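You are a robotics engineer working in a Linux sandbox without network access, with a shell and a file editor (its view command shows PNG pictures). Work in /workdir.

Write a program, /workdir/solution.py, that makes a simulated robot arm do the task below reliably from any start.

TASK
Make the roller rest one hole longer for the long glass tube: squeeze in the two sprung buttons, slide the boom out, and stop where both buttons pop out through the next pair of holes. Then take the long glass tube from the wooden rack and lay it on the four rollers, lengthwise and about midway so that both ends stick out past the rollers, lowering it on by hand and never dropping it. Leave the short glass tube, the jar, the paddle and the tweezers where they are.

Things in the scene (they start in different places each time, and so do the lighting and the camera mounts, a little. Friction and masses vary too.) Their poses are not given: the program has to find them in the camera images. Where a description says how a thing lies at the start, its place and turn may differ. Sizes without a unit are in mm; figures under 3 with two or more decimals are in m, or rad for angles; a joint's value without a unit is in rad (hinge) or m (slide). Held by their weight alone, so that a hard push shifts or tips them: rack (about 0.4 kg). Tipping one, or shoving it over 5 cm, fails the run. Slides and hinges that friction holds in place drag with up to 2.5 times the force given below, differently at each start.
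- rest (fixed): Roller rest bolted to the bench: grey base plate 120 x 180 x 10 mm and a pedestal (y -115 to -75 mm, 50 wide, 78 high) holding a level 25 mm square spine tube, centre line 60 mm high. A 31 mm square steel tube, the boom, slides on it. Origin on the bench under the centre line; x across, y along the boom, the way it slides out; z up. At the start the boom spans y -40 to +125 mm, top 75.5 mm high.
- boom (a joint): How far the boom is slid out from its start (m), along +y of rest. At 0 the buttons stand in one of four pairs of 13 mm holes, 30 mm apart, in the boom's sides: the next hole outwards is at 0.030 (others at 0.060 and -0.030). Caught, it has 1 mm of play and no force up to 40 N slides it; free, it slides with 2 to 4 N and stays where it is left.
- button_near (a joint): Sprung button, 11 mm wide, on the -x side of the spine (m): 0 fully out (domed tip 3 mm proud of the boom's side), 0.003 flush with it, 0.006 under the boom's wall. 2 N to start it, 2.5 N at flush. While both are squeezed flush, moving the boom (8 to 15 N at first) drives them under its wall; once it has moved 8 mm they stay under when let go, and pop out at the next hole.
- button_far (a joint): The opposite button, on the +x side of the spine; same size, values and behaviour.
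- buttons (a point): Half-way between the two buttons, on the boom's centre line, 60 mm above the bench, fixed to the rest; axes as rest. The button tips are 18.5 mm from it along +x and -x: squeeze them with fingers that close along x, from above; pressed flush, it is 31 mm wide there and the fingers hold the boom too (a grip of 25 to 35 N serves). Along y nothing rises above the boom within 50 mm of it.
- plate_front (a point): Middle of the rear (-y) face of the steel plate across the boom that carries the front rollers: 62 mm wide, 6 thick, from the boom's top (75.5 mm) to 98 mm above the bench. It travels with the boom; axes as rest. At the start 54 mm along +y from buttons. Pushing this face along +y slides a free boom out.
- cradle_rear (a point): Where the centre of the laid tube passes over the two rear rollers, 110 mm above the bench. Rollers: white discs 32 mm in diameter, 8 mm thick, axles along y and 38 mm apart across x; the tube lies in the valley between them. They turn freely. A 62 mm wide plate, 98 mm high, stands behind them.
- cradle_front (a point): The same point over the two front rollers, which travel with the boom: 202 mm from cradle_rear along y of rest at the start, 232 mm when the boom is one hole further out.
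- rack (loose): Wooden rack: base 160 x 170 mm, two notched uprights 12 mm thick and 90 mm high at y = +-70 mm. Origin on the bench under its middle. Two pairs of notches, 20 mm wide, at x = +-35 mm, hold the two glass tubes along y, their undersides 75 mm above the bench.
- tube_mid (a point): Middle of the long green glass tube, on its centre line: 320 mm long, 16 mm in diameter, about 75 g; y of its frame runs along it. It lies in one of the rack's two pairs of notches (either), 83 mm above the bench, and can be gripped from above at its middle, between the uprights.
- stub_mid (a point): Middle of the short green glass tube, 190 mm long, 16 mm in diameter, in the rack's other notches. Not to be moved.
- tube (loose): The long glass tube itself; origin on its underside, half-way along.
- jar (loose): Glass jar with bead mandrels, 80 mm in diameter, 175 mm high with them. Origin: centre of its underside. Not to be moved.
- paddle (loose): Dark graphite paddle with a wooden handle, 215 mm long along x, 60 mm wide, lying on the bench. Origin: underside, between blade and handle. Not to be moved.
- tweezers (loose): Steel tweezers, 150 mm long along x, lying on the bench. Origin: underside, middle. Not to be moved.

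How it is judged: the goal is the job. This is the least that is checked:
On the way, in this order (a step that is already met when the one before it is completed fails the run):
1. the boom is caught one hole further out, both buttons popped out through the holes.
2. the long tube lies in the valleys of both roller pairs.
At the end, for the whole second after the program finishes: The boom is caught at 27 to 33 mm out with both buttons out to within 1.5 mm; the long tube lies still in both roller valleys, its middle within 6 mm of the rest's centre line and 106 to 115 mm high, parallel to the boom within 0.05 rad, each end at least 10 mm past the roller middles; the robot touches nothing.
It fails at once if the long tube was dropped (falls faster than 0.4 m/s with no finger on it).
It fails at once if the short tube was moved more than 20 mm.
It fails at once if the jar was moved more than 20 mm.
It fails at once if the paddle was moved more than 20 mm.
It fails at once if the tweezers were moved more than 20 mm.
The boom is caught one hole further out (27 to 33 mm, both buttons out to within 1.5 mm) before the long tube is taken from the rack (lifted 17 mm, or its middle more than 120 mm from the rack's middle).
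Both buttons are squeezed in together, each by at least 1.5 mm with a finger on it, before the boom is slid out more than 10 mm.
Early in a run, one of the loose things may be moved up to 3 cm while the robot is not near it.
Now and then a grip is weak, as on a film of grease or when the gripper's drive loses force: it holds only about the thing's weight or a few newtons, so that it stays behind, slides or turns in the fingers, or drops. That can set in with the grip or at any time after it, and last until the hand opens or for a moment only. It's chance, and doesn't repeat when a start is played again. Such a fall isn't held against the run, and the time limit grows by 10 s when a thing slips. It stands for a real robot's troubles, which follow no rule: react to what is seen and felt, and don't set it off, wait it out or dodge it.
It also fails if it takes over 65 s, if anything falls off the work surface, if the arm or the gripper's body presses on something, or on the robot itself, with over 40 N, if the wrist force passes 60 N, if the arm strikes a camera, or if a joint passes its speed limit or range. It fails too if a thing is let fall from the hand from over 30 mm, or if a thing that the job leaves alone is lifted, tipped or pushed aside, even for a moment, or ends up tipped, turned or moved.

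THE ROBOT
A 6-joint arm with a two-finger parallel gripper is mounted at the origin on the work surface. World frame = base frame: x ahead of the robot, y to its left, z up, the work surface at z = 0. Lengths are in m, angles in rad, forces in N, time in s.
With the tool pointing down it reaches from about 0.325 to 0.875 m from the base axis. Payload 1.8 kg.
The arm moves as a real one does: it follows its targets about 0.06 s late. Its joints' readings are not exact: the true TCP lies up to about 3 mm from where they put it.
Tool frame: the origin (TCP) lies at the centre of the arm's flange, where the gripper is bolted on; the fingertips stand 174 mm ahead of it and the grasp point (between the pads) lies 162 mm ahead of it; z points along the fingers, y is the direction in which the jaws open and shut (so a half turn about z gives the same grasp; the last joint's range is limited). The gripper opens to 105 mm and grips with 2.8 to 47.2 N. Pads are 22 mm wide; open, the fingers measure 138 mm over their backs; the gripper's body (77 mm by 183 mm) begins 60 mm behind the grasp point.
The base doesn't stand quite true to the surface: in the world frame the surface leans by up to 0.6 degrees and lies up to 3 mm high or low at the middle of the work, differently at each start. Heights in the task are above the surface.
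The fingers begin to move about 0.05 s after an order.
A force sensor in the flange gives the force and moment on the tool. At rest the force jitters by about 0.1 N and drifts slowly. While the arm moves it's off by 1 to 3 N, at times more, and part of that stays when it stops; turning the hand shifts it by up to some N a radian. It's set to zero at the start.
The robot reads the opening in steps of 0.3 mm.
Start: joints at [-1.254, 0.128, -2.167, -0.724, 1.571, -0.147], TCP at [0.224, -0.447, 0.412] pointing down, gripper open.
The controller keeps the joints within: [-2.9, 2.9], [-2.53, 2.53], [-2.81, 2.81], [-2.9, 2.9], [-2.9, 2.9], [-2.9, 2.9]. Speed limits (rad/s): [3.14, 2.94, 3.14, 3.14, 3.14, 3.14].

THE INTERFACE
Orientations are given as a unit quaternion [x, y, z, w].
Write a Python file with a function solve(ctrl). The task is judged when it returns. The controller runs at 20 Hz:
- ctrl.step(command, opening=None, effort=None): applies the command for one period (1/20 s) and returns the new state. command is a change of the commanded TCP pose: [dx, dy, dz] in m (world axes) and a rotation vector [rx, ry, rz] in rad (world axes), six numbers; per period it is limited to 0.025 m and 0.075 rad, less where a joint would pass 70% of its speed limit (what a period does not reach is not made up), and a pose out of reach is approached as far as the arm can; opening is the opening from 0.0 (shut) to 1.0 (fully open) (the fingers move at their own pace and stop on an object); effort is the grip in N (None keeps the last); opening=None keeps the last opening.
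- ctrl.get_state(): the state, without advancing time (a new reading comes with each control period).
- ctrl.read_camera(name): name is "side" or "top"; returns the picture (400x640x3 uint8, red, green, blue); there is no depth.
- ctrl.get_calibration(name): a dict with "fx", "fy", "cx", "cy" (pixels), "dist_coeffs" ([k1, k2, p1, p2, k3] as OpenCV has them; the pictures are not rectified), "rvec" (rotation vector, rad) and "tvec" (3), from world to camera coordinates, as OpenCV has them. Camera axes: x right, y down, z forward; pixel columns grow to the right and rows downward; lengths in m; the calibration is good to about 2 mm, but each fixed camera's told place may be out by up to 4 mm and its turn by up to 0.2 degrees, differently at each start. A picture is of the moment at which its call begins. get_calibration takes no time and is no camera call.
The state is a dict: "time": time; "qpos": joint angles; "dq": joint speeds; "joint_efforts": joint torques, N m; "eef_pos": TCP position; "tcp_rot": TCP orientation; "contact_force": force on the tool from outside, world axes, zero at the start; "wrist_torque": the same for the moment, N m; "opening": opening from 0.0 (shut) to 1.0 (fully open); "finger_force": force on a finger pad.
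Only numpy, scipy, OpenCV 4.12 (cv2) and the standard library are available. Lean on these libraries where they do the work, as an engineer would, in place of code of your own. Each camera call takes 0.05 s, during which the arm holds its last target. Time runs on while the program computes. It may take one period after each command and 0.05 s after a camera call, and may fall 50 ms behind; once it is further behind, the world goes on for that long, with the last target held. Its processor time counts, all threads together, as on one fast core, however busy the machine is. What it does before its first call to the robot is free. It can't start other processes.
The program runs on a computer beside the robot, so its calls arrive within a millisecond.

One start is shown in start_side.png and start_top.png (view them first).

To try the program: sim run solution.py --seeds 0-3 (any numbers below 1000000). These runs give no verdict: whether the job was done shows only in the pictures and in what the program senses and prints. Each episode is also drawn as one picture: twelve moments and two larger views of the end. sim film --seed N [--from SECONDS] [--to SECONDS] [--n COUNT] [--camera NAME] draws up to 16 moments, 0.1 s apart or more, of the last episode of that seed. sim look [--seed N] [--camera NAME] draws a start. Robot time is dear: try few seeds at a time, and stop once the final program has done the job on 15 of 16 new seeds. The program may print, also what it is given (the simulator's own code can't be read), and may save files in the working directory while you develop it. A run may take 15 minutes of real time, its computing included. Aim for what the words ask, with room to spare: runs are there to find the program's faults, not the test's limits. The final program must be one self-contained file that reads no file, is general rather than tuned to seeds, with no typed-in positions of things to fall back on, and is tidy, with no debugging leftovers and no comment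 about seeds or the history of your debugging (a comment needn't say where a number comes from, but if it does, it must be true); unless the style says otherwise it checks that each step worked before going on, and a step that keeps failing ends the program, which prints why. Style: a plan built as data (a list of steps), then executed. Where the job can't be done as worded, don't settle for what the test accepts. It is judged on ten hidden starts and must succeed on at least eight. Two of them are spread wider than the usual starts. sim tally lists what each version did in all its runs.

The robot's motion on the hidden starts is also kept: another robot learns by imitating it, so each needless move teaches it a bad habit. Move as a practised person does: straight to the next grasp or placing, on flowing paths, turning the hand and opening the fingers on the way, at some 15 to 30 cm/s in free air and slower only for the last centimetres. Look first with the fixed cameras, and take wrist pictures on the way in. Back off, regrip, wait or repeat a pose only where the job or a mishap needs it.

View /workdir/start_side.png

View /workdir/start_top.png

```bash
cd /workdir; ls -la; sim --help; nproc; python3 -c "import cv2,scipy,numpy;print(cv2.__version__,scipy.__version__,numpy.__version__)"
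```

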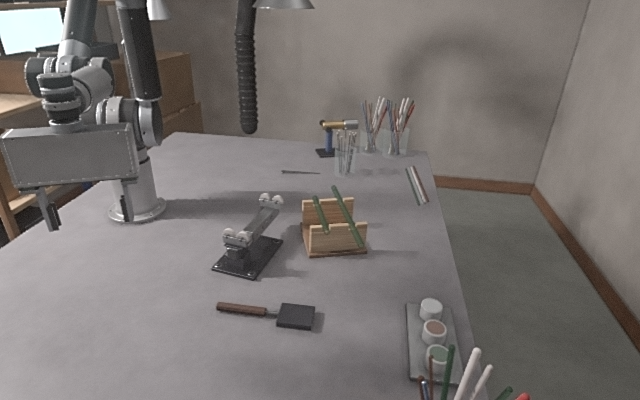

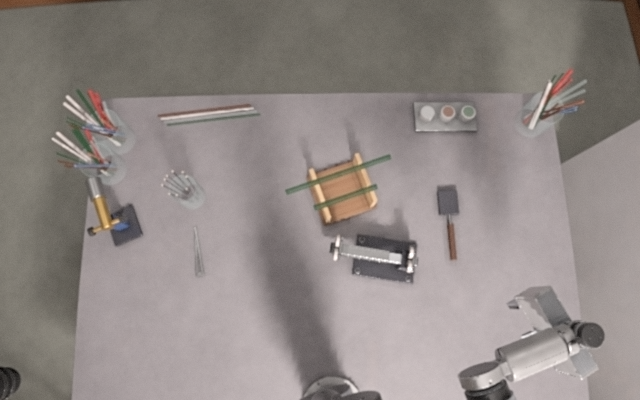

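```text
total 644
drwxr-xr-x  3 agent agent   4096 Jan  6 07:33 .
drwxr-xr-x 23 root  root    4096 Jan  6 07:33 ..
drwxr-xr-x  2 agent agent   4096 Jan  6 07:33 pics
-rw-r--r--  1 agent agent 328428 Jan  1  1970 start_side.png
-rw-r--r--  1 agent agent 312776 Jan  1  1970 start_top.png
usage: sim [-h] {run,look,film,tally} ...

positional arguments:
  {run,look,film,tally}

options:
  -h, --help            show this help message and exit
4
4.12.0 1.16.1 2.3.5
```

```bash
cd /workdir; for c in run look film tally; do sim $c --help; done; ls pics; sim tally
python3 -c "
import cv2
for n,(x0,y0,x1,y1) in dict(side=(190,160,390,300),top=(270,140,440,300)).items():
    im=cv2.imread(f'start_{n}.png')[y0:y1,x0:x1]
    cv2.imwrite(f'/tmp/z_{n}.png',cv2.resize(im,None,fx=6,fy=6,interpolation=cv2.INTER_CUBIC))
"
```

View /tmp/z_side.png

View /tmp/z_top.png

```text
usage: sim run [-h] [--seeds SEEDS] [--film] program

positional arguments:
  program

options:
  -h, --help     show this help message and exit
  --seeds SEEDS
  --film
usage: sim look [-h] [--seed SEED] [--camera CAMERA]

options:
  -h, --help       show this help message and exit
  --seed SEED
  --camera CAMERA
usage: sim film [-h] [--seed SEED] [--from START] [--to STOP] [--n N]
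                [--camera CAMERA]

options:
  -h, --help       show this help message and exit
  --seed SEED
  --from START
  --to STOP
  --n N
  --camera CAMERA
usage: sim tally [-h] [program]

positional arguments:
  program

options:
  -h, --help  show this help message and exit
no runs yet
```

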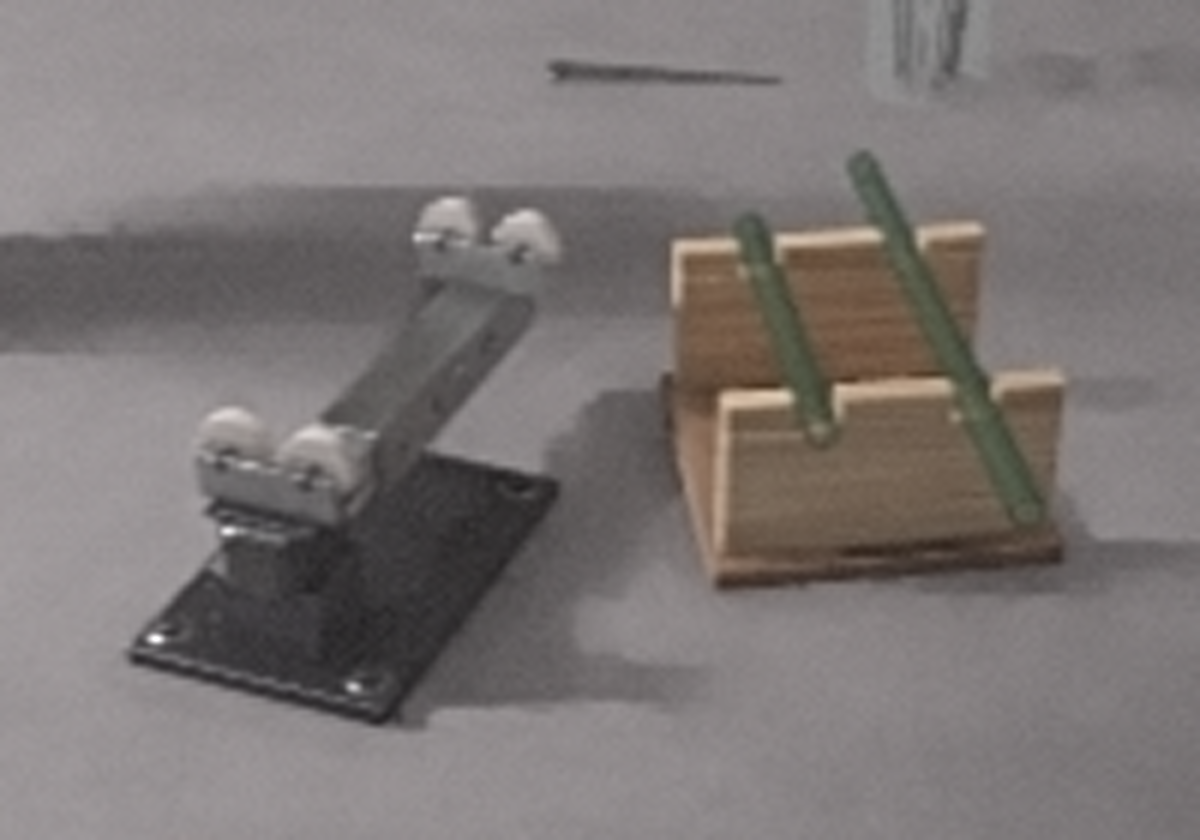

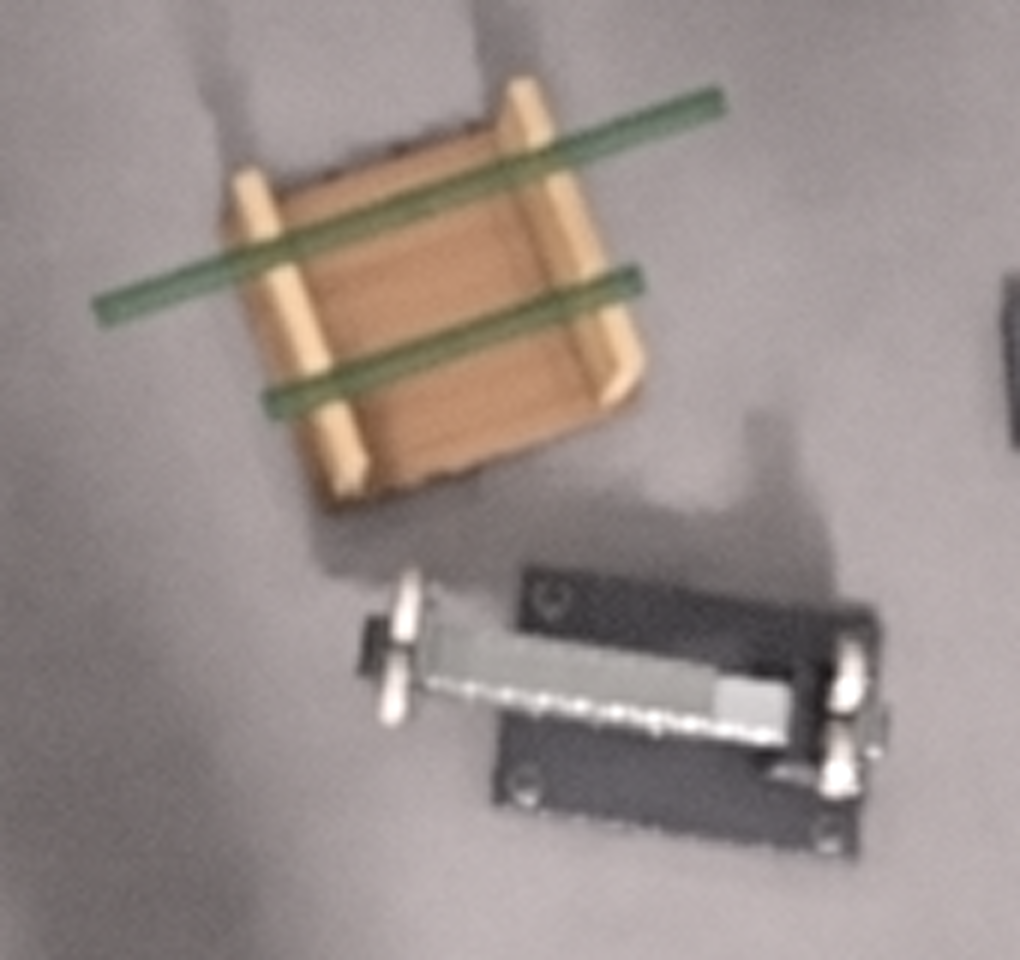

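```bash
cd /workdir; mkdir -p data; cat > cap.py <<'E'
import numpy as np, pickle, os, glob
def solve(ctrl):
    d={'state':ctrl.get_state()}
    for n in ('top','side'):
        d[n+'_cal']=ctrl.get_calibration(n)
        d[n]=[ctrl.read_camera(n) for _ in range(2)]
    k=len(glob.glob('data/cap*.pkl'))
    tag=int(abs(d['top_cal']['tvec'][0])*1e7)
    pickle.dump(d,open(f'data/cap_{tag}.pkl','wb'))
    print(tag,d['state'],d['top_cal'],d['side_cal'])
E
time sim run cap.py --seeds 0-1; ls data pics; sim look --seed 2
```

```text
seed 0: ran (1.5 s)
  peaks (forces smoothed over 0.04 s; joint_speed as a share of its limit): {'wrist_N': 0.01, 'joint_speed': 0.0}
  printed:
    259671 {'time': 0.0, 'qpos': array([-1.25370063,  0.1288004 , -2.16789154, -0.72374047,  1.57080143,
           -0.14670672]), 'dq': array([ 1.40738256e-03, -6.95607050e-04, -2.79947868e-03, -1.12227271e-03,
           -2.42626731e-03, -7.02319669e-05]), 'joint_efforts': array([-5.40047670e-02, -2.53696852e+01,  1.27314763e+01, -3.29546840e+00,
           -3.11535825e-03,  1.71226476e-03]), 'eef_pos': array([ 0.22362263, -0.44698514,  0.41158567]), 'tcp_rot': array([ 8.50691004e-01, -5.25664963e-01, -8.22384154e-04, -6.96308320e-04]), 'contact_force': array([0., 0., 0.]), 'wrist_torque': array([-4.26050118e-05, -5.99466128e-04,  3.62623295e-04]), 'finger_force': 0.0, 'opening': 1.0001708428246014} {'fx': 413.5599996264346, 'fy': 413.5599996264346, 'cx': 317.6271246538873, 'cy': 202.82626317689991, 'dist_coeffs': array([-0.08364586,  0.        ,  0.        ,  0.        ,  0.        ]), 'rvec': array([ 2.0766182 , -2.12707666,  0.22853255]), 'tvec': array([0.02596713, 0.55769213, 1.11170937])} {'fx': 395.9278470643498, 'fy': 395.9278470643498, 'cx': 316.8257362707868, 'cy': 200.617158998484, 'dist_coeffs': array([-0.02235884,  0.        ,  0.        ,  0.        ,  0.        ]), 'rvec': array([ 2.02012181,  0.18035659, -0.09684399]), 'tvec': array([-0.55013616,  0.04421543,  1.24949734])}
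seed 1: ran (1.5 s)
  peaks (forces smoothed over 0.04 s; joint_speed as a share of its limit): {'wrist_N': 0.02, 'joint_speed': 0.0}
  printed:
    478877 {'time': 0.0, 'qpos': array([-1.25370416,  0.12880606, -2.16789387, -0.72374345,  1.57079793,
           -0.1466981 ]), 'dq': array([-0.00036118,  0.00065571, -0.00225239,  0.00027959,  0.00262726,
            0.00223907]), 'joint_efforts': array([ 1.29178082e-01, -2.54800416e+01,  1.27038277e+01, -3.29218727e+00,
            9.96411595e-03,  4.12347829e-03]), 'eef_pos': array([ 0.223621  , -0.44698626,  0.41158245]), 'tcp_rot': array([ 8.50687808e-01, -5.25670131e-01, -8.25430732e-04, -6.96584185e-04]), 'contact_force': array([0., 0., 0.]), 'wrist_torque': array([0.00694815, 0.00463184, 0.00261814]), 'finger_force': 0.0, 'opening': 1.0001708428246014} {'fx': 413.5599996264346, 'fy': 413.5599996264346, 'cx': 317.6271246538873, 'cy': 202.82626317689991, 'dist_coeffs': array([-0.08364586,  0.        ,  0.        ,  0.        ,  0.        ]), 'rvec': array([ 2.06057105, -2.14469024,  0.23004695]), 'tvec': array([0.04788776, 0.55602391, 1.13459028])} {'fx': 395.9278470643498, 'fy': 395.9278470643498, 'cx': 316.8257362707868, 'cy': 200.617158998484, 'dist_coeffs': array([-0.02235884,  0.        ,  0.        ,  0.        ,  0.        ]), 'rvec': array([ 2.04267072,  0.13921124, -0.13083839]), 'tvec': array([-0.54707702,  0.06896313,  1.2457626 ])}
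2 run
data:
cap_259671.pkl
cap_478877.pkl

pics:
picture: /workdir/pics/look_1.png

real	0m5.622s
user	0m0.032s
sys	0m0.016s
```

```bash
cd /workdir; sed -i 's/print(tag,.*/print(tag)/' cap.py; sim run cap.py --seeds 2-15 | grep -A2 -E "^seed" | grep -vE "peaks|printed|--"; ls -tr data pics
python3 -c "
import cv2,pickle,glob,os,numpy as np
fs=sorted(glob.glob('data/cap*.pkl'),key=os.path.getmtime)
D=[pickle.load(open(f,'rb')) for f in fs]
for n,(x0,y0,x1,y1) in dict(side=(130,130,450,330),top=(190,110,510,310)).items():
    ims=[cv2.resize(d[n][0][y0:y1,x0:x1,::-1],None,fx=1.5,fy=1.5,interpolation=cv2.INTER_CUBIC) for d in D]
    cv2.imwrite(f'/tmp/m_{n}.png',np.vstack([np.hstack(ims[i:i+4]) for i in range(0,16,4)]))
"
```

View /tmp/m_top.png

View /tmp/m_side.png

```text
seed 2: ran (1.5 s)
seed 3: ran (1.5 s)
seed 4: ran (1.5 s)
seed 5: ran (1.5 s)
seed 6: ran (1.5 s)
seed 7: ran (1.5 s)
seed 8: ran (1.5 s)
seed 9: ran (1.5 s)
seed 10: ran (1.5 s)
seed 11: ran (1.5 s)
seed 12: ran (1.5 s)
seed 13: ran (1.5 s)
seed 14: ran (1.5 s)
seed 15: ran (1.5 s)
pics:
look_1.png

data:
cap_259671.pkl
cap_478877.pkl
cap_690910.pkl
cap_161924.pkl
cap_286996.pkl
cap_720385.pkl
cap_18070.pkl
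cap_201172.pkl
cap_608707.pkl
cap_446391.pkl
cap_50527.pkl
cap_35706.pkl
cap_575915.pkl
cap_305392.pkl
cap_38141.pkl
cap_184746.pkl
```

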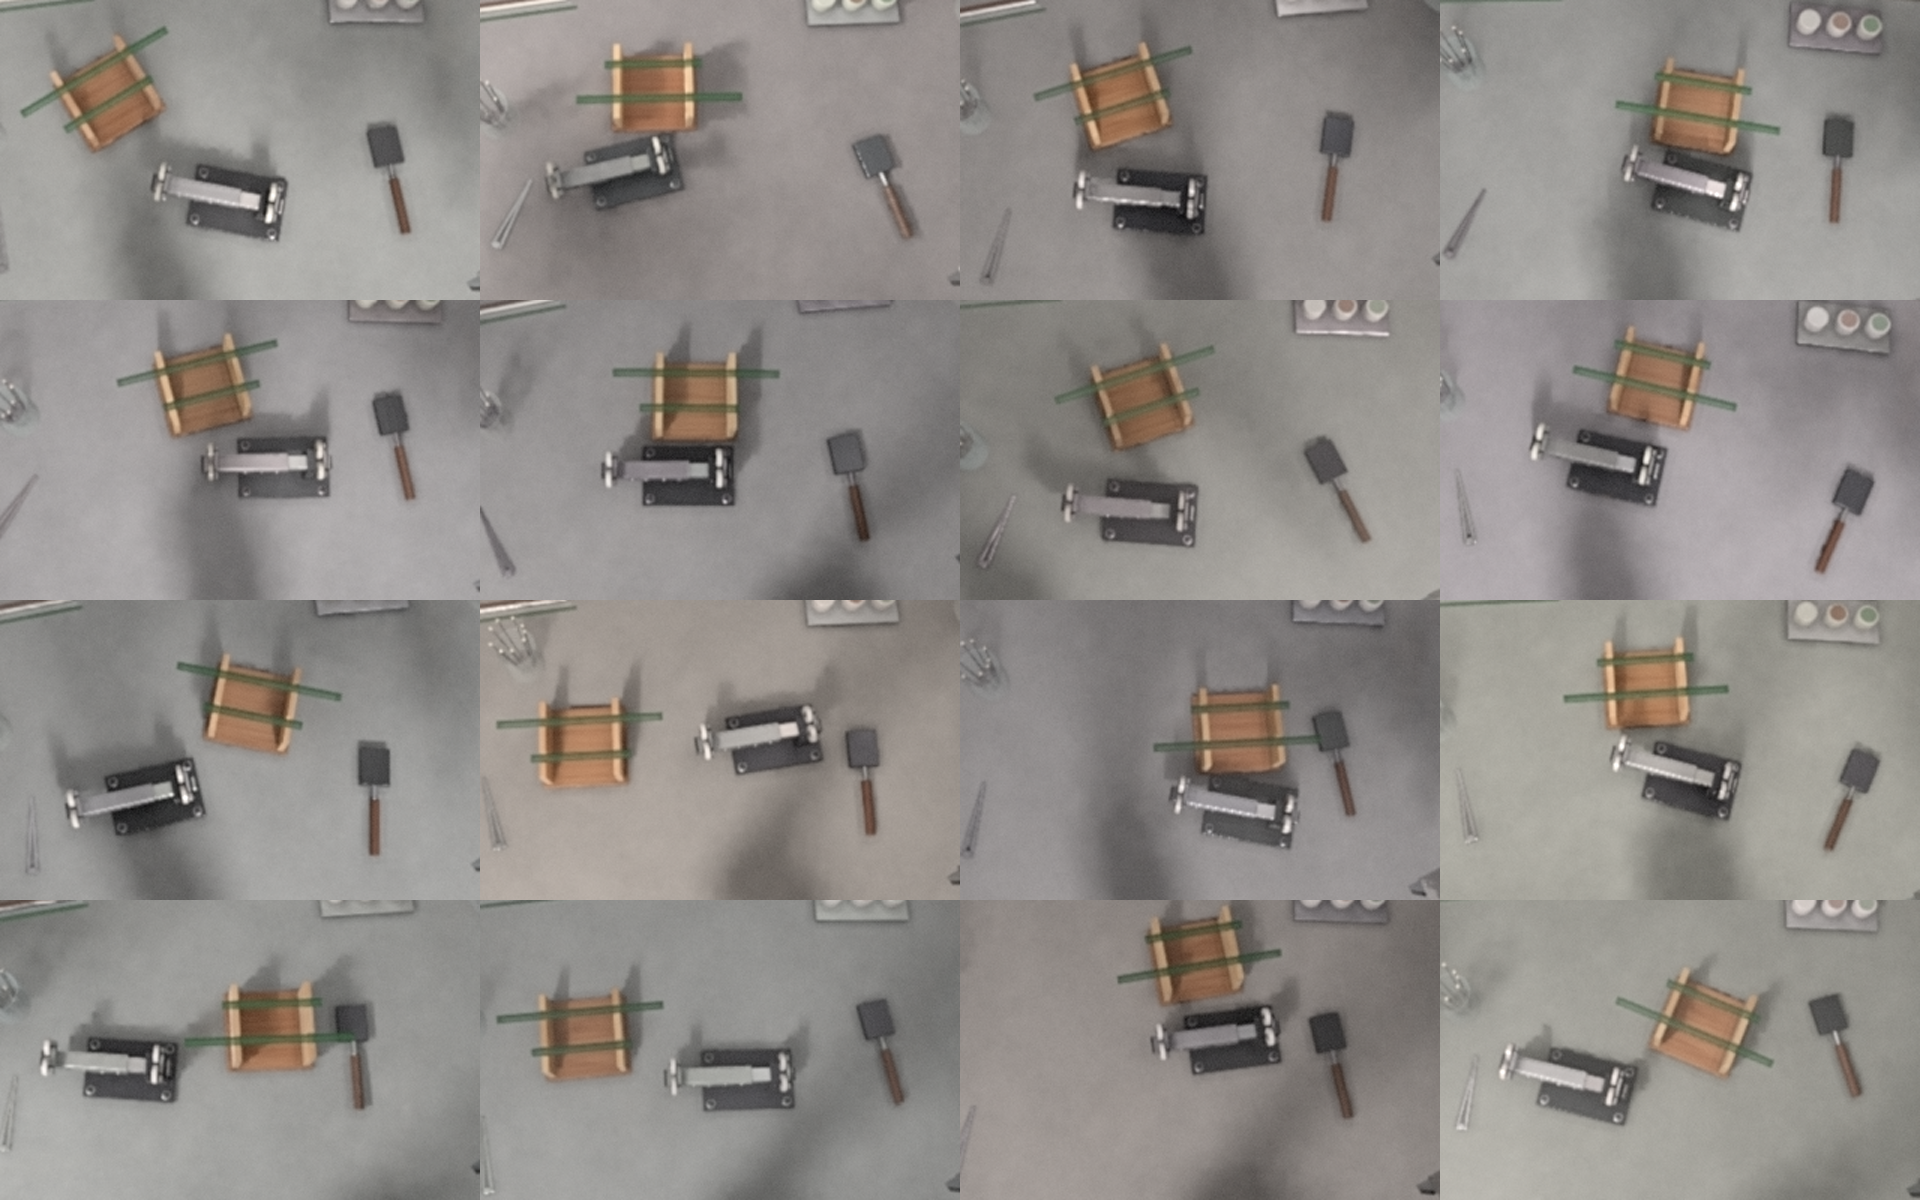

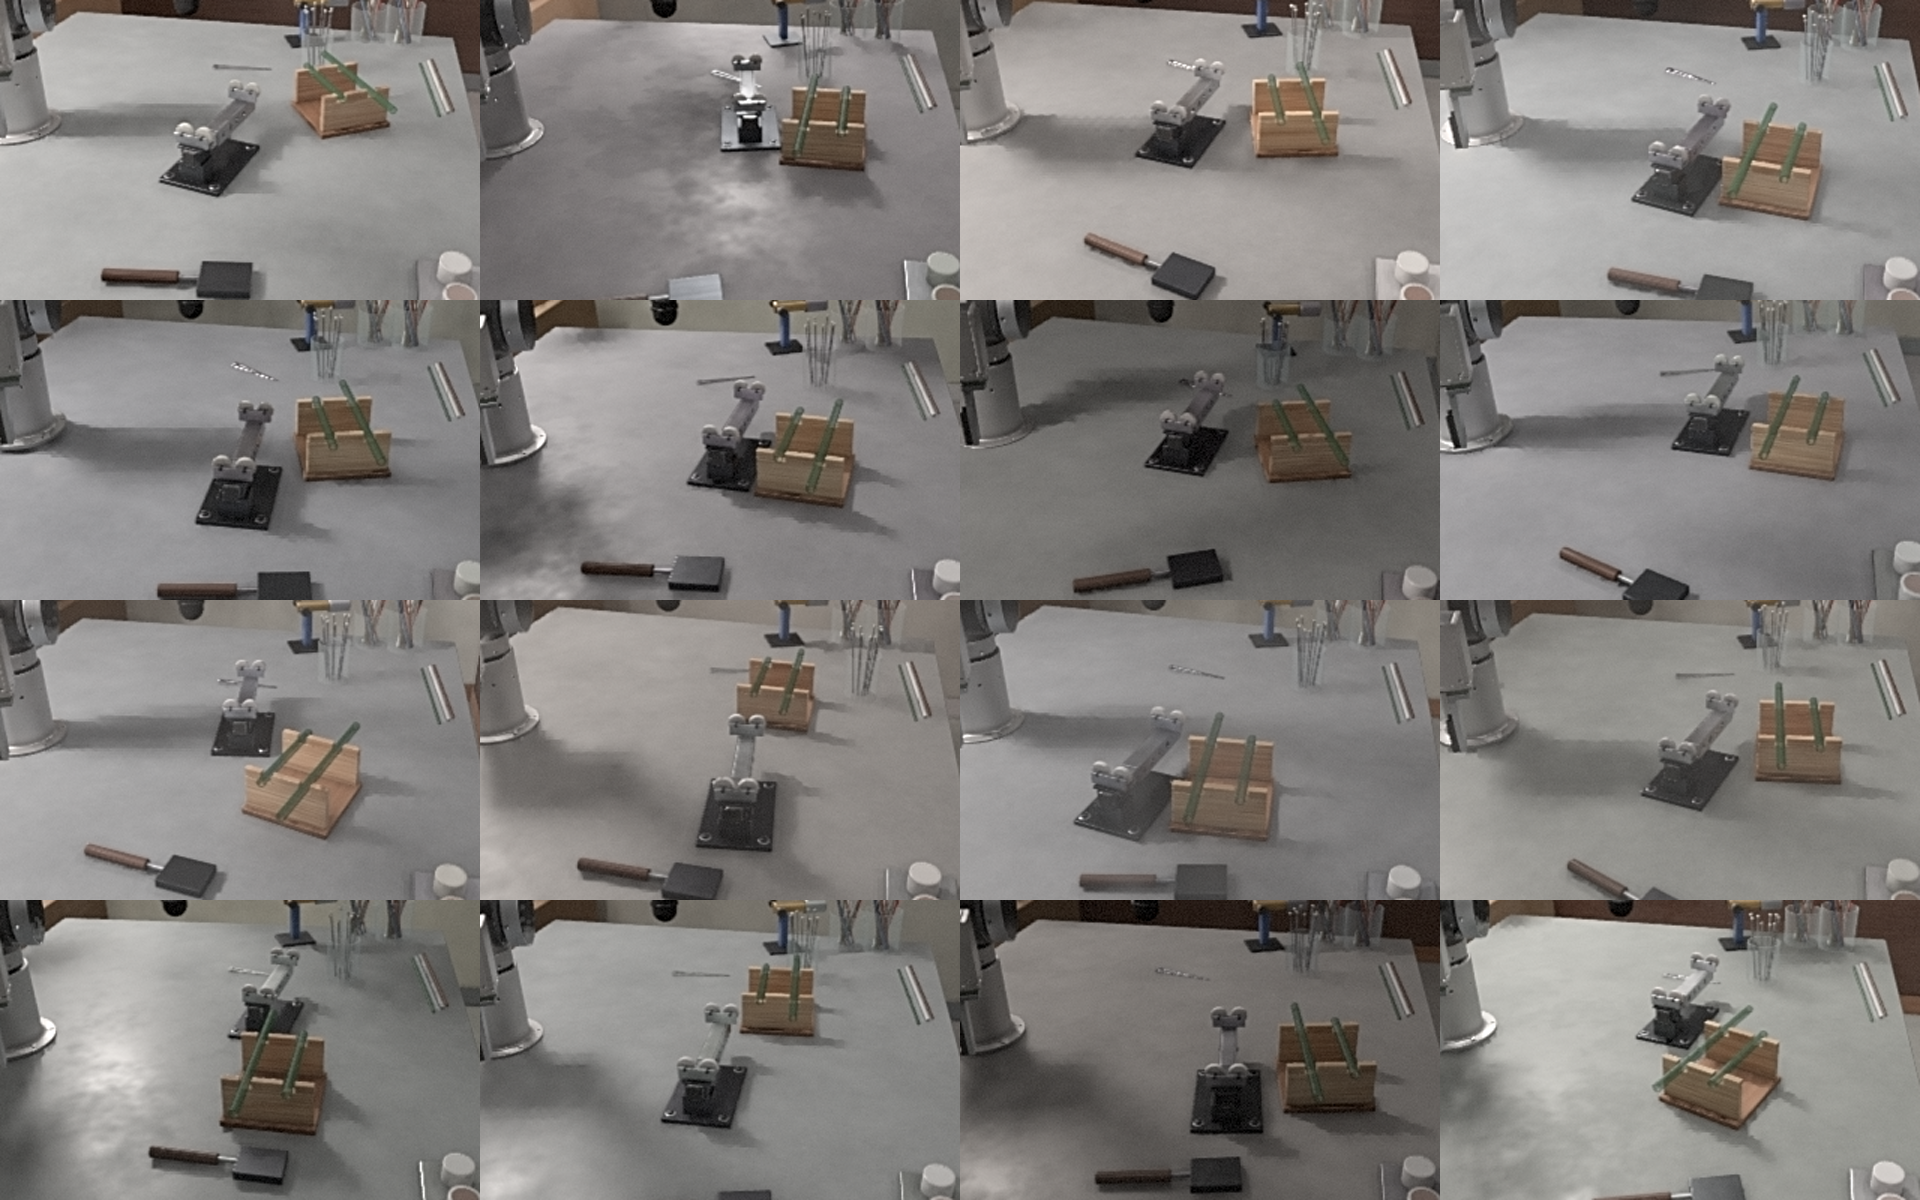

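```bash
cd /workdir; cat > dev.py <<'E'
import cv2,pickle,glob,os,numpy as np
fs=sorted(glob.glob('/workdir/data/cap*.pkl'),key=os.path.getmtime)
D=[pickle.load(open(f,'rb')) for f in fs]
E
python3 -c "
from dev import *
for d in D[:5]:
  for n in ('top','side'):
    c=d[n+'_cal'];R=cv2.Rodrigues(c['rvec'])[0];print(n,(-R.T@c['tvec']).round(3),R[2].round(3), np.std(d[n][0].astype(float)-d[n][1])/1.414)
print(cv2.imread('pics/look_1.png').shape)
ims=[]
for i,(x,y) in zip((0,4,8,9,13,14),[(285,160),(285,160),(170,160),(285,160),(285,160),(285,160)]):
  pass
o=[]
for i,(x,y) in {0:(215,170),4:(245,185),8:(250,160),9:(255,200),14:(265,190),13:(240,190)}.items():
  o.append(cv2.resize(np.mean(D[i]['side'],0).astype(np.uint8)[y:y+105,x:x+105,::-1],None,fx=6,fy=6,interpolation=cv2.INTER_CUBIC))
cv2.imwrite('/tmp/a.png',np.vstack([np.hstack(o[:3]),np.hstack(o[3:])]))
"
```

View /tmp/a.png

```text
top [0.3   0.01  1.207] [ 0.22   0.002 -0.976] 1.7332210213077726
side [ 0.723 -0.994  0.596] [-0.148  0.886 -0.44 ] 2.1074353282314577
top [0.295 0.027 1.229] [ 0.219 -0.001 -0.976] 1.6285102836756782
side [ 0.728 -0.975  0.612] [-0.153  0.876 -0.457] 2.032755243479383
top [0.292 0.036 1.229] [ 0.224 -0.018 -0.974] 1.963949521952071
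side [ 0.717 -0.977  0.627] [-0.137  0.869 -0.476] 2.170096286120082
top [0.293 0.016 1.236] [ 0.222  0.013 -0.975] 1.8699844351605692
side [ 0.742 -1.001  0.631] [-0.186  0.871 -0.455] 2.091819657231734
top [0.296 0.024 1.227] [ 0.203  0.014 -0.979] 1.8364791039473638
side [ 0.697 -0.97   0.595] [-0.142  0.883 -0.447] 1.9640418571837488
(400, 640, 3)
```

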